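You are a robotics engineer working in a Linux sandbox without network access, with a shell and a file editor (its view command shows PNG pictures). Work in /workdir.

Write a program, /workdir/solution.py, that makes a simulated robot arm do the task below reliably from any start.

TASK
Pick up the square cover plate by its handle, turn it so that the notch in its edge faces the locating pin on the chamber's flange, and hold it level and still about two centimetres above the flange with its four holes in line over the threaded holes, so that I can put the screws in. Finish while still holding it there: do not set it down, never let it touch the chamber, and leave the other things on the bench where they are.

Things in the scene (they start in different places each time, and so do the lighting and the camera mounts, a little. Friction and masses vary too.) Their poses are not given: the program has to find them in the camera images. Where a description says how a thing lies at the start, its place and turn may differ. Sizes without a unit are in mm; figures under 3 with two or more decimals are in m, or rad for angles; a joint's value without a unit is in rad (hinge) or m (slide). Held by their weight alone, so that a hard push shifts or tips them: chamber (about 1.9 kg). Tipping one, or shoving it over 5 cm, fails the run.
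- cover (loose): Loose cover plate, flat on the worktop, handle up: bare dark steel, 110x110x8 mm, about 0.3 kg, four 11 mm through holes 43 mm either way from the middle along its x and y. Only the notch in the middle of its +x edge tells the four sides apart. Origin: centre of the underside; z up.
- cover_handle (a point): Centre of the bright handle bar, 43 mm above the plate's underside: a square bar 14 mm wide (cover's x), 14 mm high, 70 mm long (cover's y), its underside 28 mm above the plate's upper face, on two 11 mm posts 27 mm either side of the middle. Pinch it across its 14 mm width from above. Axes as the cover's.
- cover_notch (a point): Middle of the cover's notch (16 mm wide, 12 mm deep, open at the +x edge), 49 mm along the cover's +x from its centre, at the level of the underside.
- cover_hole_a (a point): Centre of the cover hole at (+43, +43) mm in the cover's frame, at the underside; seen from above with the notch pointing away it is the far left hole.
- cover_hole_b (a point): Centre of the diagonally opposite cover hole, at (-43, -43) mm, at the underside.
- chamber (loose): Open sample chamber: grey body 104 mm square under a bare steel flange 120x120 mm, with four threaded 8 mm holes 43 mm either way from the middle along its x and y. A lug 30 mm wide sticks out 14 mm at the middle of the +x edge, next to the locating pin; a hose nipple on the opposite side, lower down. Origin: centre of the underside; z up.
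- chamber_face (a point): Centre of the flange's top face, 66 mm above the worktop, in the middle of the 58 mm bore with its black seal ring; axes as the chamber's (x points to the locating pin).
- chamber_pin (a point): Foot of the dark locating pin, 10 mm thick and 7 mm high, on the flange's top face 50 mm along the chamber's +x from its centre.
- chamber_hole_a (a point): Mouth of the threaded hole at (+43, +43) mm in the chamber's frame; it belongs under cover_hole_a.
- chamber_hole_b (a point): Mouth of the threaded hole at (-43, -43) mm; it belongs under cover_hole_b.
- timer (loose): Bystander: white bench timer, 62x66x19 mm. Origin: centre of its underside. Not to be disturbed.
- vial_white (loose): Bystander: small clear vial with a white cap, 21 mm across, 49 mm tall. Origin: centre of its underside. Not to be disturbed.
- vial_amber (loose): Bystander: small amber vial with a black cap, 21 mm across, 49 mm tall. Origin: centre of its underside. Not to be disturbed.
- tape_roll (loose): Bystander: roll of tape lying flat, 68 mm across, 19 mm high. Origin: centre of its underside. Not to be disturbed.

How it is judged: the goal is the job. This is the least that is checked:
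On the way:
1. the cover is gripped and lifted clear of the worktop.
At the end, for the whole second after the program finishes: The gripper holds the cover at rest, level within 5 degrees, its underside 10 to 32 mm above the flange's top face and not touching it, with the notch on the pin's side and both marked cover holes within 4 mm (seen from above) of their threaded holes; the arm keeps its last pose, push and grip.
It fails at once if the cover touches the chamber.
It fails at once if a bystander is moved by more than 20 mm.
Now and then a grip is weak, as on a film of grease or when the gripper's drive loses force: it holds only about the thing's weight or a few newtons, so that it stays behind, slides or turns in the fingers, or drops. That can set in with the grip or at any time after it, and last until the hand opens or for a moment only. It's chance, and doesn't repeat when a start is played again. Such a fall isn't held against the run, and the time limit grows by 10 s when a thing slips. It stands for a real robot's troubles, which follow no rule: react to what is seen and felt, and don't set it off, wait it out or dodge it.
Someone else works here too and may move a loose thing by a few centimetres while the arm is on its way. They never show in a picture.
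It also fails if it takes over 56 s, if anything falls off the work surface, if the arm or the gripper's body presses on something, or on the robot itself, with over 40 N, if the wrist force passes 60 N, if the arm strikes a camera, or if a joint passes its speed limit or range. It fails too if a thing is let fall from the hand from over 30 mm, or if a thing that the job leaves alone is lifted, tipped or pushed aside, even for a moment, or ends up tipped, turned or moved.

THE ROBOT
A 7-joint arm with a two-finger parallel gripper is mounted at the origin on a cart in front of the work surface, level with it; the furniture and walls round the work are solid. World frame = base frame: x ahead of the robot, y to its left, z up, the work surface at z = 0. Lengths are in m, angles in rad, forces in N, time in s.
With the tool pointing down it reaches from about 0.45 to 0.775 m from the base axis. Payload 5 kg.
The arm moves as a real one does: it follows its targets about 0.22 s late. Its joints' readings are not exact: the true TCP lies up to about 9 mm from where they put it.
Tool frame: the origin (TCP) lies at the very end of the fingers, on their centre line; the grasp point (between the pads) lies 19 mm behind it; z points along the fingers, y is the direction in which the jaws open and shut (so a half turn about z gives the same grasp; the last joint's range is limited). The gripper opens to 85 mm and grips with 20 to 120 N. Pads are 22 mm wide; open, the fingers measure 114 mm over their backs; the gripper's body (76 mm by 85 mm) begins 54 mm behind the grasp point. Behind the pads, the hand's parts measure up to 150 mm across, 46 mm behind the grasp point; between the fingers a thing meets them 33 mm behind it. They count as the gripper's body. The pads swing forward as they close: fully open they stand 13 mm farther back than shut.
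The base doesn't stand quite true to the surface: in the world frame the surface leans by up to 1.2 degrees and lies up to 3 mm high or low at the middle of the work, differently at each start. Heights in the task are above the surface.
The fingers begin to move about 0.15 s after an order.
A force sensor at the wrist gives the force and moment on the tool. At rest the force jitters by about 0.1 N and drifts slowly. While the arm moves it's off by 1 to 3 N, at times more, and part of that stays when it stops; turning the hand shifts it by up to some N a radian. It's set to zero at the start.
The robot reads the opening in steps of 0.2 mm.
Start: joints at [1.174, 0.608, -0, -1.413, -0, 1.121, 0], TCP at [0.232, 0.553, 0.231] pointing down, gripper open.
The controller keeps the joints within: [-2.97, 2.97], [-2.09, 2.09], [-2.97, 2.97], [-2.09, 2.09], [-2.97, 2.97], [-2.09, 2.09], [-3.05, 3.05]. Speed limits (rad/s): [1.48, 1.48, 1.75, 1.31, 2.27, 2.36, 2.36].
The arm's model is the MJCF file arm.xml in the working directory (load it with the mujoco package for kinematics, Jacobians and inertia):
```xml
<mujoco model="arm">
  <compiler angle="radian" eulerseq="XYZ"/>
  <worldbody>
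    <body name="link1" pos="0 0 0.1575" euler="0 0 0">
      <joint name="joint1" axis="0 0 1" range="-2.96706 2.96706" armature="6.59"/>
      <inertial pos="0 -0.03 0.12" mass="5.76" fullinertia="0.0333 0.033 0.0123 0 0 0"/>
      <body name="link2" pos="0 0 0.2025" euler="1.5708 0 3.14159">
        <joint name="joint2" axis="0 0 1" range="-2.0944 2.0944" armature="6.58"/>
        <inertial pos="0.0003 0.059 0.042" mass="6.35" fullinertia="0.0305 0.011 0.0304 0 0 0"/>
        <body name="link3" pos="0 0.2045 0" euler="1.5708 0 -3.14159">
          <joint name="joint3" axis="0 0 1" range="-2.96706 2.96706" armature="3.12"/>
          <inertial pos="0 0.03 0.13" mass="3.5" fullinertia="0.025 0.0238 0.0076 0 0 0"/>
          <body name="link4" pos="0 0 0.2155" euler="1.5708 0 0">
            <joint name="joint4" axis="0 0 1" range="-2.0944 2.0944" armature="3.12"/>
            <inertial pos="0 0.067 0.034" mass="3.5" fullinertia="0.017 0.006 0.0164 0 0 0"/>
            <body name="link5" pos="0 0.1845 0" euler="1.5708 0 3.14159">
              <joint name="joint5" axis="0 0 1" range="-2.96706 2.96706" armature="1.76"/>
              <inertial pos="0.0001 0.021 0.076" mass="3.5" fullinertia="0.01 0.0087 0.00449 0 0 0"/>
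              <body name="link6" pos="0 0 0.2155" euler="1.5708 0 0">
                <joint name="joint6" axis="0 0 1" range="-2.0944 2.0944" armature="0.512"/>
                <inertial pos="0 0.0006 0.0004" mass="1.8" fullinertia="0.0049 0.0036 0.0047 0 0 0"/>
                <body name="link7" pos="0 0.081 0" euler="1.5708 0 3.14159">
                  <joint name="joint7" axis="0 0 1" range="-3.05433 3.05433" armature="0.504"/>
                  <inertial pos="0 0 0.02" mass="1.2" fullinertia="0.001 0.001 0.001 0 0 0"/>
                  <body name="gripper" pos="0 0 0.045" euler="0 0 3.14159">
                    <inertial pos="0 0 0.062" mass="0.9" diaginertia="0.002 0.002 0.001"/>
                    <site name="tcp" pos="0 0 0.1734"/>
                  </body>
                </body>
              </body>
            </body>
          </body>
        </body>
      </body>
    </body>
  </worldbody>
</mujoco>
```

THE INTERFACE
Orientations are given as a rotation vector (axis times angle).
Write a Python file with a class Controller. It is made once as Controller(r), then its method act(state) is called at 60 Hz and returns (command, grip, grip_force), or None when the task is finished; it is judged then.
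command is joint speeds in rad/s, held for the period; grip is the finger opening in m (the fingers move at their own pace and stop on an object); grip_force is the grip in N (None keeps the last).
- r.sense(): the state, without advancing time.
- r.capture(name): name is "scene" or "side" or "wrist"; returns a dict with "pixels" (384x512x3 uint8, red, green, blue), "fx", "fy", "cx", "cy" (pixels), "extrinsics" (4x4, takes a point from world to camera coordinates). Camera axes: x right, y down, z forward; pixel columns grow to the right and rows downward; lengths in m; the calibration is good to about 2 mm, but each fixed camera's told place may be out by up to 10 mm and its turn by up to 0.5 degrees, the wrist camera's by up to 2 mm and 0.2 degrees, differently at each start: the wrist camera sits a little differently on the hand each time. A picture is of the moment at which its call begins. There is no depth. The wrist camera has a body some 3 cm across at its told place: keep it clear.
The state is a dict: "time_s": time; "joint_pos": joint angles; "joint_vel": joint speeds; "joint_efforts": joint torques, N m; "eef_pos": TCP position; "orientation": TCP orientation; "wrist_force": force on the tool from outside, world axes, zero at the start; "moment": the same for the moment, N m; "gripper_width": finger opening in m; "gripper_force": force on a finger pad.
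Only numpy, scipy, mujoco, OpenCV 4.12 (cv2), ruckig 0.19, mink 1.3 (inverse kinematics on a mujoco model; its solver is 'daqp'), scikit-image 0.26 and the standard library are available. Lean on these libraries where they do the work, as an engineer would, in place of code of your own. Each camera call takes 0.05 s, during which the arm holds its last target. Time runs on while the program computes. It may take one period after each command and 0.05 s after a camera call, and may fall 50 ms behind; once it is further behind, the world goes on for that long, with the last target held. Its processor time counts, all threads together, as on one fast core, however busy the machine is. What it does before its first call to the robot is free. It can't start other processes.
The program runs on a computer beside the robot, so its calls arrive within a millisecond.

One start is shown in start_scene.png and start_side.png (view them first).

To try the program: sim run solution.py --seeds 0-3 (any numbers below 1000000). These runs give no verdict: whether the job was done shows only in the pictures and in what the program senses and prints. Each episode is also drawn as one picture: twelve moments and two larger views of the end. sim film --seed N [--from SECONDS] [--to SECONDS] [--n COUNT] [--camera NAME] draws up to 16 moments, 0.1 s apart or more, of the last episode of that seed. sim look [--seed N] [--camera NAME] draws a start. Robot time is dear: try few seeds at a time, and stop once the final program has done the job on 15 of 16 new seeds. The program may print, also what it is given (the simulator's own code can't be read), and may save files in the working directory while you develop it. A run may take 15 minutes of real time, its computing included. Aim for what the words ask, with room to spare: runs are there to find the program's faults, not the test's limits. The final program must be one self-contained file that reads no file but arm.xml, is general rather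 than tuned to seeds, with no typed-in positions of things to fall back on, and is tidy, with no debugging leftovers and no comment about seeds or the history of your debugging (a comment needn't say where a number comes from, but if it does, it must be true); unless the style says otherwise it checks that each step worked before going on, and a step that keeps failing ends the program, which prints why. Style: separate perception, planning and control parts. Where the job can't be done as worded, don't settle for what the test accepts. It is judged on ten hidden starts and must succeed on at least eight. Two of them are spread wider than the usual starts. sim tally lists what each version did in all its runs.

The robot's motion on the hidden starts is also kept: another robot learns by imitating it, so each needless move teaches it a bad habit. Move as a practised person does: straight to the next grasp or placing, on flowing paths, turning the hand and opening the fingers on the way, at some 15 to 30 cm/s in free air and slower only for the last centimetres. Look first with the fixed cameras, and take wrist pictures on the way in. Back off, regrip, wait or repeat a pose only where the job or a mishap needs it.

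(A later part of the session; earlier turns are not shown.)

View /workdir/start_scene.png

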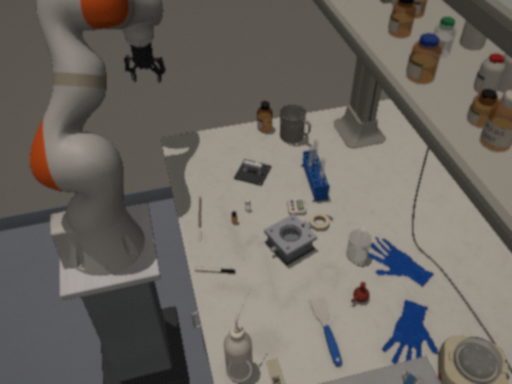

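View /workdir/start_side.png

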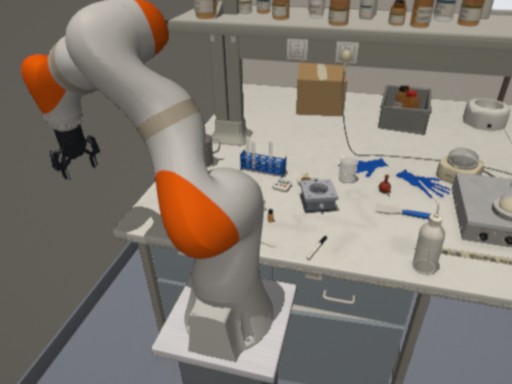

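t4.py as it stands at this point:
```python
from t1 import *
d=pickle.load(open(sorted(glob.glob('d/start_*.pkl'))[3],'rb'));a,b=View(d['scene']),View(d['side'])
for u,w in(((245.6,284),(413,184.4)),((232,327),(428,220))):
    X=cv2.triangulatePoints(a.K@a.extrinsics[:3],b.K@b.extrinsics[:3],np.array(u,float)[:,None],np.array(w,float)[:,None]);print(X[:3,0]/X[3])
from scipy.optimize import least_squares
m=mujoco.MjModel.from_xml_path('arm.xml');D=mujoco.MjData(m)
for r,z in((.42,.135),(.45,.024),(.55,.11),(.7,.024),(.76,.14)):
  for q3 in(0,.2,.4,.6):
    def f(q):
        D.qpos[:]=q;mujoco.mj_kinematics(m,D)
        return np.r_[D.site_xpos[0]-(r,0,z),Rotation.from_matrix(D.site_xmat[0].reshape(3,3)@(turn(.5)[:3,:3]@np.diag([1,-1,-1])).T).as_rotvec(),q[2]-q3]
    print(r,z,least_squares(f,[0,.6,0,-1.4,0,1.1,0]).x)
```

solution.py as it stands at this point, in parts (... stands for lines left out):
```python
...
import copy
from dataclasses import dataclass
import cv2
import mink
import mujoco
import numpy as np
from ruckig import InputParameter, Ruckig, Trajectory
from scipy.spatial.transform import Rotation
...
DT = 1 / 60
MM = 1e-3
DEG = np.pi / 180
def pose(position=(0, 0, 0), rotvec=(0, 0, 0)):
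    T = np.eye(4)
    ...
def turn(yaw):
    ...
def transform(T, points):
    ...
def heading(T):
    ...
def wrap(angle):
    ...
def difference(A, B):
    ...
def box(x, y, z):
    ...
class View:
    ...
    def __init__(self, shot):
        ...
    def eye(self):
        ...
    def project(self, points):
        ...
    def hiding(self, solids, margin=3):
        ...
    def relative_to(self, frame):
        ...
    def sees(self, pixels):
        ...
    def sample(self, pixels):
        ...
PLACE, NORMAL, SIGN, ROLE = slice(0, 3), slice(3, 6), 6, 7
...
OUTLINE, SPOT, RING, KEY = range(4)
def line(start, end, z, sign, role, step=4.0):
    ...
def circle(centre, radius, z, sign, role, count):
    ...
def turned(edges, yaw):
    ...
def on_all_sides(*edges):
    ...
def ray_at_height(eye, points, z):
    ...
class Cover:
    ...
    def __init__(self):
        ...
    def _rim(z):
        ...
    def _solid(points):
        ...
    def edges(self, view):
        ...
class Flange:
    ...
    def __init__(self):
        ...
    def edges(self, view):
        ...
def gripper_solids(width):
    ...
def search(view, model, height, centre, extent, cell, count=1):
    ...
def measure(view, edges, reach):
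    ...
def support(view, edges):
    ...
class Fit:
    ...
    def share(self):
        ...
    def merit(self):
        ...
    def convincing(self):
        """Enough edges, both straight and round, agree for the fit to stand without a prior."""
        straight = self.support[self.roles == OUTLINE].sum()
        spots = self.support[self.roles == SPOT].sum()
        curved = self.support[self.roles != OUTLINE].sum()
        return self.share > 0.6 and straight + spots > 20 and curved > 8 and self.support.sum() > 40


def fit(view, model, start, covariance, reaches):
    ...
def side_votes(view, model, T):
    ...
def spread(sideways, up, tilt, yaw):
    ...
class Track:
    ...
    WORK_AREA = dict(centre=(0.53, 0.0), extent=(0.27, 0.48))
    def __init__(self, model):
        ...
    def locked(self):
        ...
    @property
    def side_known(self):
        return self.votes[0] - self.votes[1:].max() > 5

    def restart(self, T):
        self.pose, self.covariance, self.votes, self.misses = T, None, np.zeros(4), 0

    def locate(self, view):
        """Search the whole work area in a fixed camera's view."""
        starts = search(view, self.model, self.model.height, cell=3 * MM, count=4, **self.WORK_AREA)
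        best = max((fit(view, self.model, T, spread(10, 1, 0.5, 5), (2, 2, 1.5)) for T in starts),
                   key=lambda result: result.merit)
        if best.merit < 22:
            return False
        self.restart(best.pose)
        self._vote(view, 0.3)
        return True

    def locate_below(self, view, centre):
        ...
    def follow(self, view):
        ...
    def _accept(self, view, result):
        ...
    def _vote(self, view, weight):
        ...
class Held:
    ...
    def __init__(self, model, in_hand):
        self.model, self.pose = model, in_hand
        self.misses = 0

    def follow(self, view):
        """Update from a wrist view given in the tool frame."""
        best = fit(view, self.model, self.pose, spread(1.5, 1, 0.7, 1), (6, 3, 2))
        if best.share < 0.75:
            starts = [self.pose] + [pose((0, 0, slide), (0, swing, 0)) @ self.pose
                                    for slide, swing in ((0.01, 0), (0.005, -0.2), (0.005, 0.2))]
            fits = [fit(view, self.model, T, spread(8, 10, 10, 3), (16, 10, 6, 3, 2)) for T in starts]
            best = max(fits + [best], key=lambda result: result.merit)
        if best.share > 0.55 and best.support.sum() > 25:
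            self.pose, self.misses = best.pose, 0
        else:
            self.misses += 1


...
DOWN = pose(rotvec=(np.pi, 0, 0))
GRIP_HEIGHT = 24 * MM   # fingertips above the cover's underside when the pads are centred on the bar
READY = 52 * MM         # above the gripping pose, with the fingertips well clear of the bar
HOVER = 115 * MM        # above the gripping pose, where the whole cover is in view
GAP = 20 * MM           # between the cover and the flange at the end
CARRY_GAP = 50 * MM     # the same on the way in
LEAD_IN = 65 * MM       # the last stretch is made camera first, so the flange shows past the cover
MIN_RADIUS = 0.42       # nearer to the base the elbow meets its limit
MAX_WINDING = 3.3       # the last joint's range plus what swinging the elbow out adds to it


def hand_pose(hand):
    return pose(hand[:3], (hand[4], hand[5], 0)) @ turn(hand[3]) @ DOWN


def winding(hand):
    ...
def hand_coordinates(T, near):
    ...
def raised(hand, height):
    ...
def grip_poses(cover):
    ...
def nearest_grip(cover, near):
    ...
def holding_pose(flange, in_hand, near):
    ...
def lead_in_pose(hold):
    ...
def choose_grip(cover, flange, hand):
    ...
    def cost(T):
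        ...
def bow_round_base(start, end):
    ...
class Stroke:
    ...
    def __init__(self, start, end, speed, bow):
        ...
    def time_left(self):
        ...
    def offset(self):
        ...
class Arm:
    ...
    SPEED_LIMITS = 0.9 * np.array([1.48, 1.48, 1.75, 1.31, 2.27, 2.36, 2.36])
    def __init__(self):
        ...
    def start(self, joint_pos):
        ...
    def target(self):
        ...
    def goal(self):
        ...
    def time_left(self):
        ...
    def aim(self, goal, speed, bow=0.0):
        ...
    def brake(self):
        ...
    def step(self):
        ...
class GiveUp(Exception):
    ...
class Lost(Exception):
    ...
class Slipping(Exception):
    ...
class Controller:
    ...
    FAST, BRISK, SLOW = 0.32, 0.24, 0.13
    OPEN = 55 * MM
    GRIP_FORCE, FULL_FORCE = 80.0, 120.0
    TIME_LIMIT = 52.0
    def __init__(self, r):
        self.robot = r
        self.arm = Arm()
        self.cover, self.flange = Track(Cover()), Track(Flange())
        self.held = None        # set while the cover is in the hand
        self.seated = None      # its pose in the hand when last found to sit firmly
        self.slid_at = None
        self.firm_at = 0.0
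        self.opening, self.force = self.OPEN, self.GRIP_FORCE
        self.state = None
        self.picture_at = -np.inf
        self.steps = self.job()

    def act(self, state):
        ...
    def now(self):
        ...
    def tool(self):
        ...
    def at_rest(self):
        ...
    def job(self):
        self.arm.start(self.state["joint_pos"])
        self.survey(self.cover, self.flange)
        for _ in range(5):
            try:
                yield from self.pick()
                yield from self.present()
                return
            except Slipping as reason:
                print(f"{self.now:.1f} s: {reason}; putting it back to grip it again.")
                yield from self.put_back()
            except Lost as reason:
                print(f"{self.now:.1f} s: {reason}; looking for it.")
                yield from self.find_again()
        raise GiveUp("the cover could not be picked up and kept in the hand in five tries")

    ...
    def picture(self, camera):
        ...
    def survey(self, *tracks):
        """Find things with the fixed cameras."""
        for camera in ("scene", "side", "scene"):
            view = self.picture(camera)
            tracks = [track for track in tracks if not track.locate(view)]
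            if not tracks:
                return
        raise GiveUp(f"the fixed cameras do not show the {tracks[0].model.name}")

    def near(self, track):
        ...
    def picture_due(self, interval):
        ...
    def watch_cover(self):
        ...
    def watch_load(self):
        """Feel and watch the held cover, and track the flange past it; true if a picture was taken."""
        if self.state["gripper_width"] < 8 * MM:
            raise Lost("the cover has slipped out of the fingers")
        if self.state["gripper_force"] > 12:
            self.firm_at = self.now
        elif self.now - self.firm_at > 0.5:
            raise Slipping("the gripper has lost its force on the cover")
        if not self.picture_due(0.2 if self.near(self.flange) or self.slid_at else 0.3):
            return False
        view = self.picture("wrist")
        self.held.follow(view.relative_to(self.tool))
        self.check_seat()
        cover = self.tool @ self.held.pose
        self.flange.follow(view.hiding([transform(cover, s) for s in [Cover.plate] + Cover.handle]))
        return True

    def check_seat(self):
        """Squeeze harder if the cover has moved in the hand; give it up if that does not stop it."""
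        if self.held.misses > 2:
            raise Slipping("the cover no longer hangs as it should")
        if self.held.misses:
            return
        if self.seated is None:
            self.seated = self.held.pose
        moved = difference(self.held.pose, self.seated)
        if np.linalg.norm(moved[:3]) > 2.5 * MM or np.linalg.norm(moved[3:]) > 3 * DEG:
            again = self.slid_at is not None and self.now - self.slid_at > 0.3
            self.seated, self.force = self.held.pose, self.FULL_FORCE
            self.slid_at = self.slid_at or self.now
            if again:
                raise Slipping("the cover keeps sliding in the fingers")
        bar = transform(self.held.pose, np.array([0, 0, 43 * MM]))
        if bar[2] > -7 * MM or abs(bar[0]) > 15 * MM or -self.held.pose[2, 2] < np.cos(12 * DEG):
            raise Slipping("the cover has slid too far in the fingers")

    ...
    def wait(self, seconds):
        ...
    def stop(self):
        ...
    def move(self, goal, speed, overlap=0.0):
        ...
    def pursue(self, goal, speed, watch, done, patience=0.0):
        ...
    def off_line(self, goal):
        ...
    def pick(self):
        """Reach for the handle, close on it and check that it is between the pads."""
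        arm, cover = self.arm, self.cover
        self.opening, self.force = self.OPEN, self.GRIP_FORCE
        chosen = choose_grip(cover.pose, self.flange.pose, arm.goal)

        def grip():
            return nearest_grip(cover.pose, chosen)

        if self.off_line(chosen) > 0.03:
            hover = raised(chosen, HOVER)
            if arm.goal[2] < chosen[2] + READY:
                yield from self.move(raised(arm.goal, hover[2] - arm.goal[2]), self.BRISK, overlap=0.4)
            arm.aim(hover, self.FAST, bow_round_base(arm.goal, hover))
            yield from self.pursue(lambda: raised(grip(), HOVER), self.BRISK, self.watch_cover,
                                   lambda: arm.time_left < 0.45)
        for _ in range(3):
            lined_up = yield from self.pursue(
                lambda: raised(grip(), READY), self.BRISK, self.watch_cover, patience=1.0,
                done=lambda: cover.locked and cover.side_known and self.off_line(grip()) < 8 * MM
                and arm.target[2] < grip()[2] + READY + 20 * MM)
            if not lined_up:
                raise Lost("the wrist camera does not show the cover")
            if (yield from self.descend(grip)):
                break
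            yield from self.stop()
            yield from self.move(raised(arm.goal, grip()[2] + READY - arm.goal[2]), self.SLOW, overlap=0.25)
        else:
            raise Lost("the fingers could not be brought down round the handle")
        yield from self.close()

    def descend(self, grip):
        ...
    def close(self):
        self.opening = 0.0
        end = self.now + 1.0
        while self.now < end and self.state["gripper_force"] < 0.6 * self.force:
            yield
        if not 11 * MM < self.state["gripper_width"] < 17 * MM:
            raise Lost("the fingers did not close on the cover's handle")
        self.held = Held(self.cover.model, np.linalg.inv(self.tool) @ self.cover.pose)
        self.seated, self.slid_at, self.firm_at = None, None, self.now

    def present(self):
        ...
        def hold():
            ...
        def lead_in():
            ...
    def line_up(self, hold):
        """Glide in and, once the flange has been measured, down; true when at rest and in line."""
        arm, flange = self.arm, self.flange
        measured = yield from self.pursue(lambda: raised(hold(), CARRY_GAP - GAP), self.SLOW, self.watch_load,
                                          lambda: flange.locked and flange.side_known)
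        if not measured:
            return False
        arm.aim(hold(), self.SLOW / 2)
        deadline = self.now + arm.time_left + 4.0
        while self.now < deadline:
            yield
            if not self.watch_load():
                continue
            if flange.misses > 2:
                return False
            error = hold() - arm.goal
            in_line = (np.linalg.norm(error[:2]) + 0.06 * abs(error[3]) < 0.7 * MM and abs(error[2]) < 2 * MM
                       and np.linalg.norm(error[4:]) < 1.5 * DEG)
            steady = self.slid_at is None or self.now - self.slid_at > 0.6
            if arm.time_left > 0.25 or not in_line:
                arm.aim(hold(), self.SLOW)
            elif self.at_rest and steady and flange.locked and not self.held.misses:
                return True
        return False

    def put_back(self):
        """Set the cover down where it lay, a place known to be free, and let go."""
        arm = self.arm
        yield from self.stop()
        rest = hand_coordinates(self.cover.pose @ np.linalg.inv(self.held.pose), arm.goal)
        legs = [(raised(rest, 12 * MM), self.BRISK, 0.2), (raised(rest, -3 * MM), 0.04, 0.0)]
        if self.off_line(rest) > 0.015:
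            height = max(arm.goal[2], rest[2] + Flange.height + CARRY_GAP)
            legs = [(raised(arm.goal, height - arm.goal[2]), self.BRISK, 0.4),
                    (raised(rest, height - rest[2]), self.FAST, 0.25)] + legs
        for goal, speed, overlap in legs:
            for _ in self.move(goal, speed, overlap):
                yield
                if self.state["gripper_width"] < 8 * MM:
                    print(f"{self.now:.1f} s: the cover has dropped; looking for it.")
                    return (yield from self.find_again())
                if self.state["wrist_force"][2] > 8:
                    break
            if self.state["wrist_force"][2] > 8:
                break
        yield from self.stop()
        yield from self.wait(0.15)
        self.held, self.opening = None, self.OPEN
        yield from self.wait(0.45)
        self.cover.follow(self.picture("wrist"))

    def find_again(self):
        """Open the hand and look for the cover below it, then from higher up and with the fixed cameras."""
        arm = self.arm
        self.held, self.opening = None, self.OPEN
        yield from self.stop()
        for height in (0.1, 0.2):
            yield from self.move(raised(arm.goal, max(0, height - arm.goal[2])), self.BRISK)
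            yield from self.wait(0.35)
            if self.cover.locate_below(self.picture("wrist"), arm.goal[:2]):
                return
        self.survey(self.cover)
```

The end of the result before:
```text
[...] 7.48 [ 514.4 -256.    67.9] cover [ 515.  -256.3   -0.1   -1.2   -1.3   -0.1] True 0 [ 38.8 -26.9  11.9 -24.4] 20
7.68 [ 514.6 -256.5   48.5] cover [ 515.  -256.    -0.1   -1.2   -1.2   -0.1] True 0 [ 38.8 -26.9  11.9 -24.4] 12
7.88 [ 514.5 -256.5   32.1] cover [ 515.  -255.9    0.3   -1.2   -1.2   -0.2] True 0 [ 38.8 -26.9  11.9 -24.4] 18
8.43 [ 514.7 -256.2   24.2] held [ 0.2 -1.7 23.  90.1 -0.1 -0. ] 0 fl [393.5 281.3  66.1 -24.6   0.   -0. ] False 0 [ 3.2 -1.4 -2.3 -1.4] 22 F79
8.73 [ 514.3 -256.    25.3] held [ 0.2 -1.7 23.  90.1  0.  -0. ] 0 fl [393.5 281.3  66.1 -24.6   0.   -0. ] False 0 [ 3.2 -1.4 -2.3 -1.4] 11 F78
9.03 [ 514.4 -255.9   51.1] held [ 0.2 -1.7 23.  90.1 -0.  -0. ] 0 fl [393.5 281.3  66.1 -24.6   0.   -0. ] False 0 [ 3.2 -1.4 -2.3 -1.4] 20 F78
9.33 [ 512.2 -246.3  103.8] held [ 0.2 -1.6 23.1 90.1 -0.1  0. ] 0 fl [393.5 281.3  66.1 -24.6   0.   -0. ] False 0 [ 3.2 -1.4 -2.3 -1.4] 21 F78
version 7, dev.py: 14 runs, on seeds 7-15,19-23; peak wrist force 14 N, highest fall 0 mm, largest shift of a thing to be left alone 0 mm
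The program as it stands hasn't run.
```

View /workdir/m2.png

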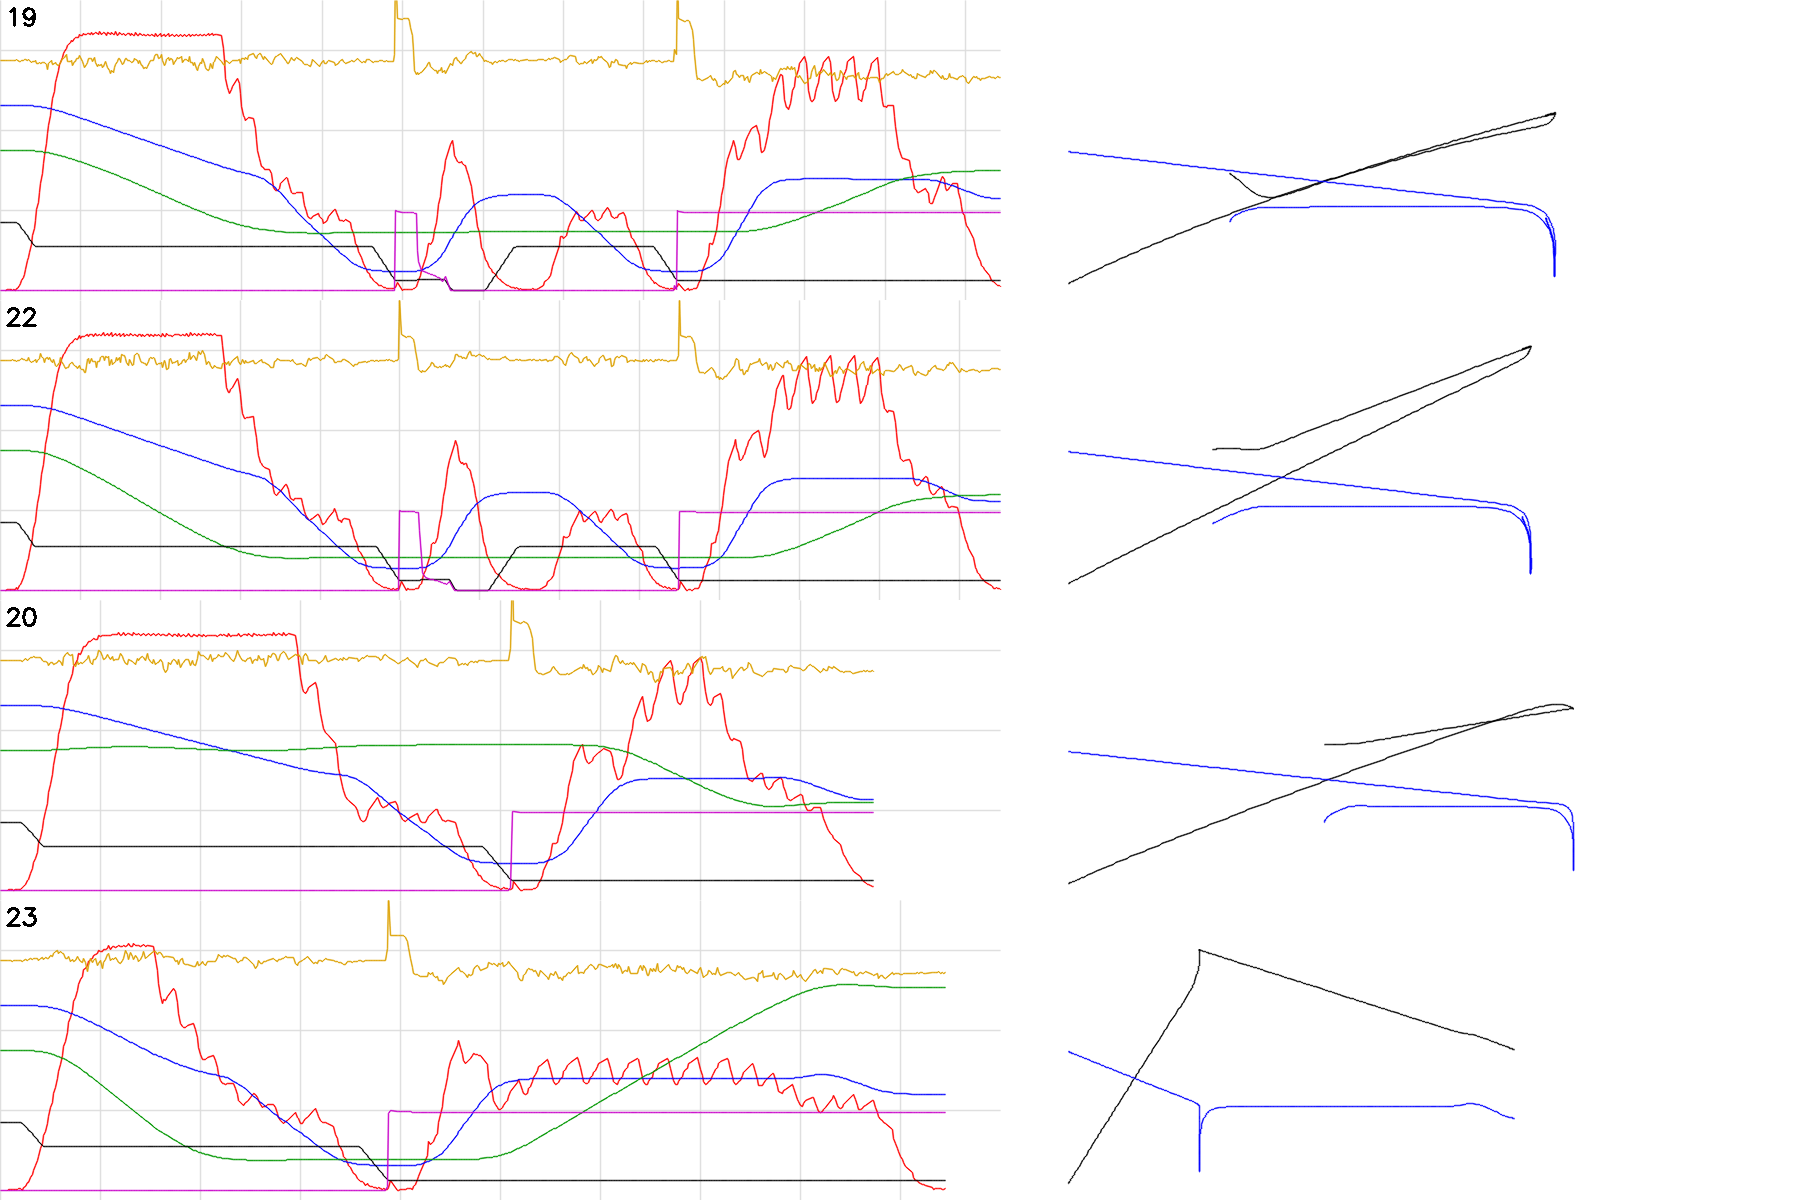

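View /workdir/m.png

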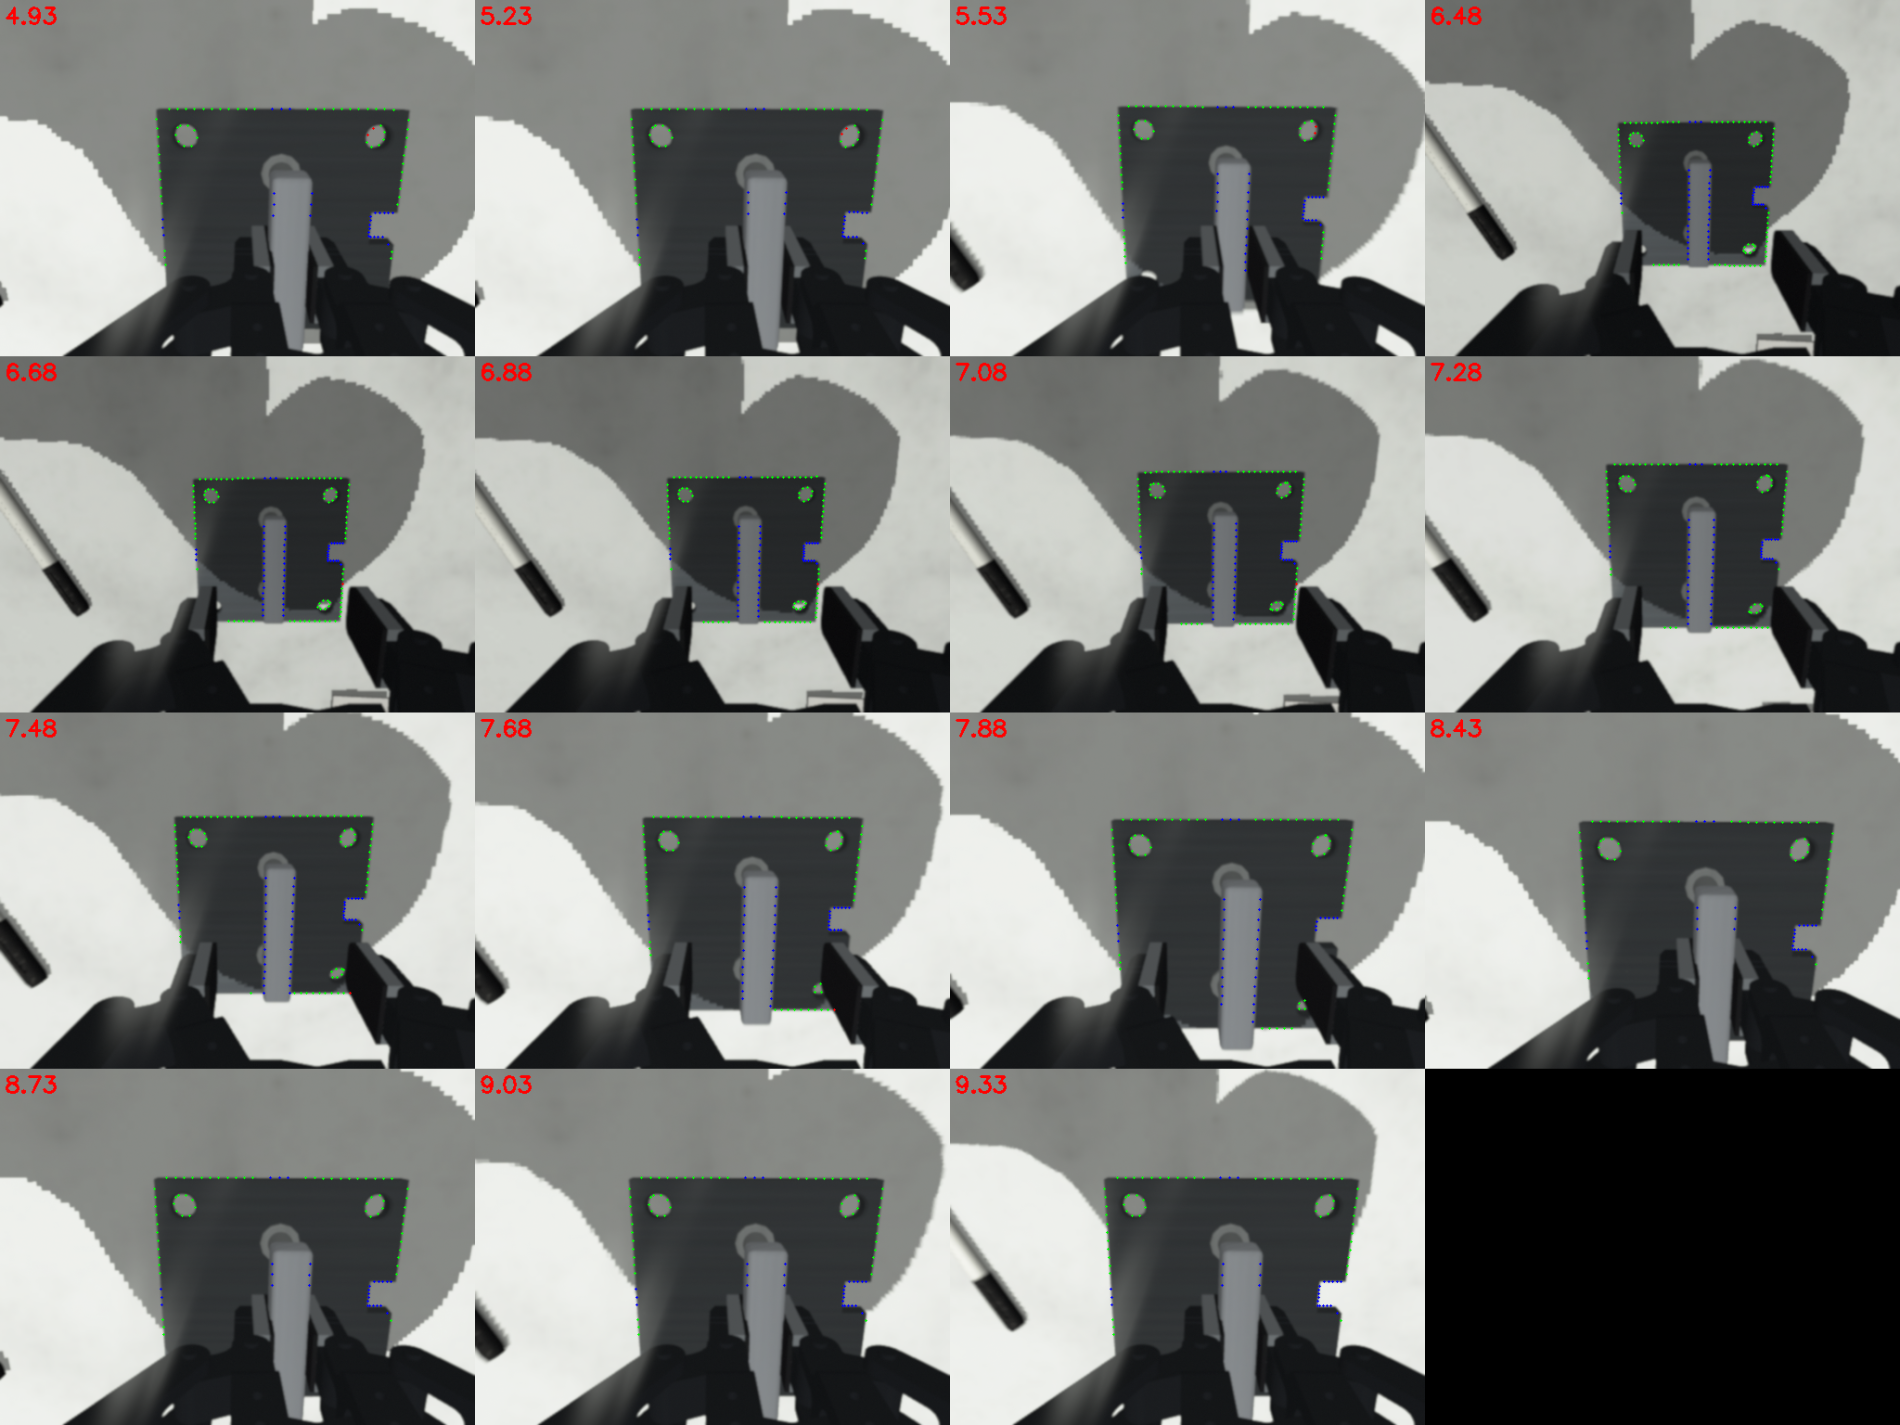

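```bash
cd /workdir; python - <<'E'
s=open('solution.py').read()
def rep(a,b):
    global s
    assert s.count(a)==1,(s.count(a),a)
    s=s.replace(a,b)
rep("MAX_WINDING = 3.3       #","MAX_WINDING = 3.35      #")
rep("        spots = self.support[self.roles == SPOT].sum()\n","")
rep("straight + spots > 20 and curved > 8","straight + spots > 20 and curved > 8")
rep('''        straight = self.support[self.roles == OUTLINE].sum()
''','''        off_ring = self.support[self.roles != RING].sum()
''')
rep("straight + spots > 20","off_ring > 20")
rep('"""Enough edges, both straight and round, agree for the fit to stand without a prior."""','"""Enough edges agree, and not only the ring or straight ones, to fix both place and turn."""')
rep('''    def locate(self, view):
        """Search the whole work area in a fixed camera's view."""''','''    def locate(self, view, min_merit):
        """Search the whole work area in a fixed camera's view."""''')
rep("if best.merit < 22:","if best.merit < min_merit:")
rep('''        """Find things with the fixed cameras."""
        for camera in ("scene", "side", "scene"):
            view = self.picture(camera)
            tracks = [track for track in tracks if not track.locate(view)]''','''        """Find things with the fixed cameras; a faint match will do if neither shows a clear one."""
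        for camera, min_merit in (("scene", 24), ("side", 28), ("scene", 10)):
            view = self.picture(camera)
            tracks = [track for track in tracks if not track.locate(view, min_merit)]''')
rep('''        self.model, self.pose = model, in_hand
        self.misses = 0
''','''        self.model, self.pose = model, in_hand
        self.misses = 0
        self.creep = 0.0  # shift between the last two pictures
''')
rep('''            self.pose, self.misses = best.pose, 0
''','''            self.creep = np.linalg.norm(best.pose[:3, 3] - self.pose[:3, 3])
            self.pose, self.misses = best.pose, 0
''')
rep('''        for _ in range(5):
            try:
                yield from self.pick()''','''        recovery = ()
        for _ in range(8):
            try:
                yield from recovery
                yield from self.pick()''')
rep("                yield from self.put_back()","                recovery = self.put_back()")
rep("                yield from self.find_again()\n        raise","                recovery = self.find_again()\n        raise")
rep("could not be picked up and kept in the hand in five tries","could not be picked up and kept in the hand")
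rep('''        if self.state["gripper_width"] < 8 * MM:
            raise Lost("the cover has slipped out of the fingers")
        if self.state["gripper_force"] > 12:
''','''        self.check_in_hand()
        if self.state["gripper_force"] < 0.6 * self.GRIP_FORCE:
            self.force = self.FULL_FORCE
        if self.state["gripper_force"] > 12:
''')
rep('''        if not self.picture_due(0.2 if self.near(self.flange) or self.slid_at else 0.3):''','''        wary = self.near(self.flange) or self.force == self.FULL_FORCE
        if not self.picture_due(0.2 if wary else 0.3):''')
rep('''    def check_seat(self):''','''    def check_in_hand(self):
        if self.state["gripper_width"] < 8 * MM:
            raise Lost("the cover has slipped out of the fingers")

    def check_seat(self):''')
rep('''            return nearest_grip(cover.pose, chosen)
''','''            return nearest_grip(cover.pose, arm.goal)

        def ready():
            return (cover.locked and cover.side_known and self.off_line(grip()) < 8 * MM
                    and arm.target[2] < grip()[2] + READY + 20 * MM)
''')
rep('''            lined_up = yield from self.pursue(
                lambda: raised(grip(), READY), self.BRISK, self.watch_cover, patience=1.0,
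                done=lambda: cover.locked and cover.side_known and self.off_line(grip()) < 8 * MM
                and arm.target[2] < grip()[2] + READY + 20 * MM)
            if not lined_up:
''','''            if not ready():
                yield from self.pursue(lambda: raised(grip(), READY), self.BRISK, self.watch_cover, ready,
                                       patience=1.0)
            if not ready():
''')
rep('''        while self.now < end and self.state["gripper_force"] < 0.6 * self.force:
            yield
''','''        while self.now < end and (self.state["gripper_width"] > 15 * MM or self.state["gripper_force"] < 5):
            yield
''')
rep('''        self.seated, self.slid_at, self.firm_at = None, None, self.now
''','''        self.seated, self.slid_at, self.firm_at = None, None, self.now
        if self.free_spot is None or self.cover.pose[2, 3] < self.free_spot[2, 3] + 8 * MM:
            self.free_spot = self.cover.pose
''')
rep('''        self.slid_at = None
        self.firm_at = 0.0
''','''        self.slid_at = None     # when it first slid in this grip
        self.firm_at = 0.0      # when the pads last pressed firmly
        self.free_spot = None   # where it last lay on the bare bench
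''')
rep('''        self.check_in_hand()
        if self.state["gripper_force"] < 0.6 * self.GRIP_FORCE:
            self.force = self.FULL_FORCE
''','''        self.check_in_hand()
        if self.state["gripper_force"] < 0.6 * self.GRIP_FORCE and self.now > self.gripped_at + 0.1:
            self.force = self.FULL_FORCE
''')
rep("        self.seated, self.slid_at, self.firm_at = None, None, self.now\n","        self.seated, self.slid_at, self.gripped_at, self.firm_at = None, None, self.now, self.now\n")
rep("        self.firm_at = 0.0      #","        self.gripped_at = 0.0\n        self.firm_at = 0.0      #")
rep("abs(error[3]) < 0.7 * MM","abs(error[3]) < 1.0 * MM")
rep('''            steady = self.slid_at is None or self.now - self.slid_at > 0.6
''','''            steady = not self.held.misses and self.held.creep < 0.5 * MM
''')
rep("steady and flange.locked and not self.held.misses:","steady and flange.locked:")
i=s.index("    def put_back(self):")
s=s[:i]+'''    def put_back(self):
        """Set the cover down where it lay, a place known to be free, and let go."""
        arm = self.arm

        def carry(goal, speed, overlap=0.0):
            arm.aim(goal, speed)
            while arm.time_left > overlap and self.state["wrist_force"][2] < 8:
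                self.check_in_hand()
                yield

        yield from self.stop()
        self.check_in_hand()
        rest = hand_coordinates(self.free_spot @ np.linalg.inv(self.held.pose), arm.goal)
        if self.off_line(rest) > 0.01:
            height = max(arm.goal[2], rest[2] + Flange.height + CARRY_GAP)
            yield from carry(raised(arm.goal, height - arm.goal[2]), self.BRISK, overlap=0.4)
            yield from carry(raised(rest, height - rest[2]), self.FAST, overlap=0.3)
        yield from carry(raised(rest, 10 * MM), self.BRISK, overlap=0.25)
        yield from carry(raised(rest, -1 * MM), 0.04)
        yield from self.stop()
        yield from self.wait(0.15)
        self.held, self.opening = None, self.OPEN
        yield from self.wait(0.45)
        self.cover.pose = self.free_spot
        self.cover.follow(self.picture("wrist"))

    def find_again(self):
        """Open the hand and look for the cover where it was lost, then from higher up, then all over."""
        arm = self.arm
        self.held, self.opening = None, self.OPEN
        spot = self.state["eef_pos"][:2]
        yield from self.stop()
        for height in (0.1, 0.22):
            yield from self.move(raised(arm.goal, max(0, height - arm.goal[2])), self.BRISK, overlap=0.3)
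            yield from self.move(np.r_[spot, arm.goal[2:4], 0, 0], self.BRISK)
            yield from self.wait(0.25)
            if self.cover.locate_below(self.picture("wrist"), spot):
                return
        self.survey(self.cover)
'''
open('solution.py','w').write(s)
E
cat > t5.py <<'E'
from solution import *
import pickle,glob
rng=np.random.default_rng(0);arm=Arm();worst=[]
for n in range(250):
    def place():
        while True:
            p=rng.uniform((.33,-.34),(.68,.34))
            if .45<np.linalg.norm(p)<.74:return p
    a,b=place(),place()
    if np.linalg.norm(a-b)<.17:continue
    C=pose((*a,0),(0,0,rng.uniform(-np.pi,np.pi)));F=pose((*b,.066),(0,0,rng.uniform(-np.pi,np.pi) if n%2 else rng.uniform(-.7,.7)))
    arm.strokes=[];arm.start(np.array([1.174,.6078,0,-1.4132,0,1.1206,0]));E=[];Q=[];V=[]
    def go(g,v,ov,bow=0):
        arm.aim(g,v,bow)
        while arm.time_left>ov:
            V.append(abs(arm.step())/arm.SPEED_LIMITS*.9);d=difference(arm.joints.get_transform_frame_to_world('tcp','site').as_matrix(),hand_pose(arm.target));E.append([np.linalg.norm(d[:3])*1e3,np.linalg.norm(d[3:])/DEG]);Q.append(arm.joints.q)
    g=choose_grip(C,F,arm.goal);go(raised(g,HOVER),.32,.45,bow_round_base(arm.goal,g));go(g,.2,0);e0=E[-1]
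    h=holding_pose(F,np.linalg.inv(hand_pose(g))@C,g);l=lead_in_pose(h);go(raised(g,.116),.24,.5);go(l,.32,.4,bow_round_base(g,l));go(h,.13,0)
    worst.append([*np.max(E,0),*e0,*E[-1],winding(g),winding(h),np.abs(Q).max(0)[3],np.abs(Q).max(0)[6],np.abs(Q).max(0)[2],np.max(V),n%2])
W=np.array(worst);np.set_printoptions(precision=2,suppress=True,linewidth=150);print(abs(W).max(0));print(W[np.argsort(-W[:,0])[:6]]);print(W[np.argsort(-W[:,1])[:6]])
for f in sorted(glob.glob('d/start_*.pkl')):
    d=pickle.load(open(f,'rb'));r=[]
    for cam in('scene','side'):
        v=View(d[cam])
        for m in(Cover(),Flange()):
            b=max((fit(v,m,T,spread(10,1,.5,5),(2,2,1.5)) for T in search(v,m,m.height,cell=.003,count=4,**Track.WORK_AREA)),key=lambda f:f.merit);r.append(b)
    print([round(b.merit) for b in r],[round(np.linalg.norm(r[i].pose[:2,3]-r[i+2].pose[:2,3])*1e3) for i in(0,1)],end=' | ')
E
OMP_NUM_THREADS=1 python t5.py
```

```text
[0.14 0.01 0.   0.   0.   0.   3.13 3.3  2.05 2.98 0.65 0.9  1.  ]
[[ 0.14  0.01  0.    0.    0.    0.    2.14  3.3   1.45  2.98  0.65  0.8   1.  ]
 [ 0.12  0.01  0.    0.    0.    0.   -0.34 -3.24  1.93  2.95  0.58  0.78  1.  ]
 [ 0.1   0.    0.    0.    0.    0.   -2.59 -1.27  1.69  2.57  0.04  0.81  0.  ]
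 [ 0.1   0.    0.    0.    0.    0.   -0.95  1.31  2.03  1.38  0.    0.87  1.  ]
 [ 0.1   0.01  0.    0.    0.    0.    0.15  3.2   1.79  2.87  0.54  0.77  1.  ]
 [ 0.09  0.    0.    0.    0.    0.   -2.24  0.69  2.04  2.23  0.    0.89  1.  ]]
[[ 0.12  0.01  0.    0.    0.    0.   -0.34 -3.24  1.93  2.95  0.58  0.78  1.  ]
 [ 0.14  0.01  0.    0.    0.    0.    2.14  3.3   1.45  2.98  0.65  0.8   1.  ]
 [ 0.1   0.01  0.    0.    0.    0.    0.15  3.2   1.79  2.87  0.54  0.77  1.  ]
 [ 0.09  0.01  0.    0.    0.    0.    3.1  -0.77  1.81  2.86  0.44  0.74  0.  ]
 [ 0.08  0.01  0.    0.    0.    0.   -3.13  0.36  1.87  2.83  0.46  0.9   0.  ]
 [ 0.08  0.01  0.    0.    0.    0.   -3.1  -0.93  1.76  2.82  0.44  0.87  0.  ]]
[44, 80, 24, 88] [473, 24] | [62, 81, 41, 19] [16, 265] | [44, 60, 18, 88] [547, 10] | [61, 81, 53, 17] [6, 170] | [52, 82, 17, 84] [248, 5] | [54, 83, 35, 8] [15, 240] | [44, 84, 19, 87] [536, 16] | [59, 79, 35, 10] [7, 240] | [63, 86, 40, 11] [13, 220] | [46, 89, 18, 78] [441, 15] | [50, 85, 18, 72] [355, 14] | [33, 83, 17, 86] [597, 31] | [54, 76, 33, 6] [21, 201] | [60, 77, 41, 13] [10, 267] | [64, 77, 33, 3] [12, 252] | [55, 78, 18, 86] [209, 26] | [45, 87, 17, 68] [503, 12] | [58, 87, 36, 9] [17, 251] | [60, 74, 39, 18] [12, 206] | [63, 78, 37, 10] [22, 361] | [65, 28, 35, 29] [7, 265] | [42, 93, 13, 79] [579, 36] | [63, 80, 34, -4] [3, 364] | [34, 72, 19, 90] [534, 10] |
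```

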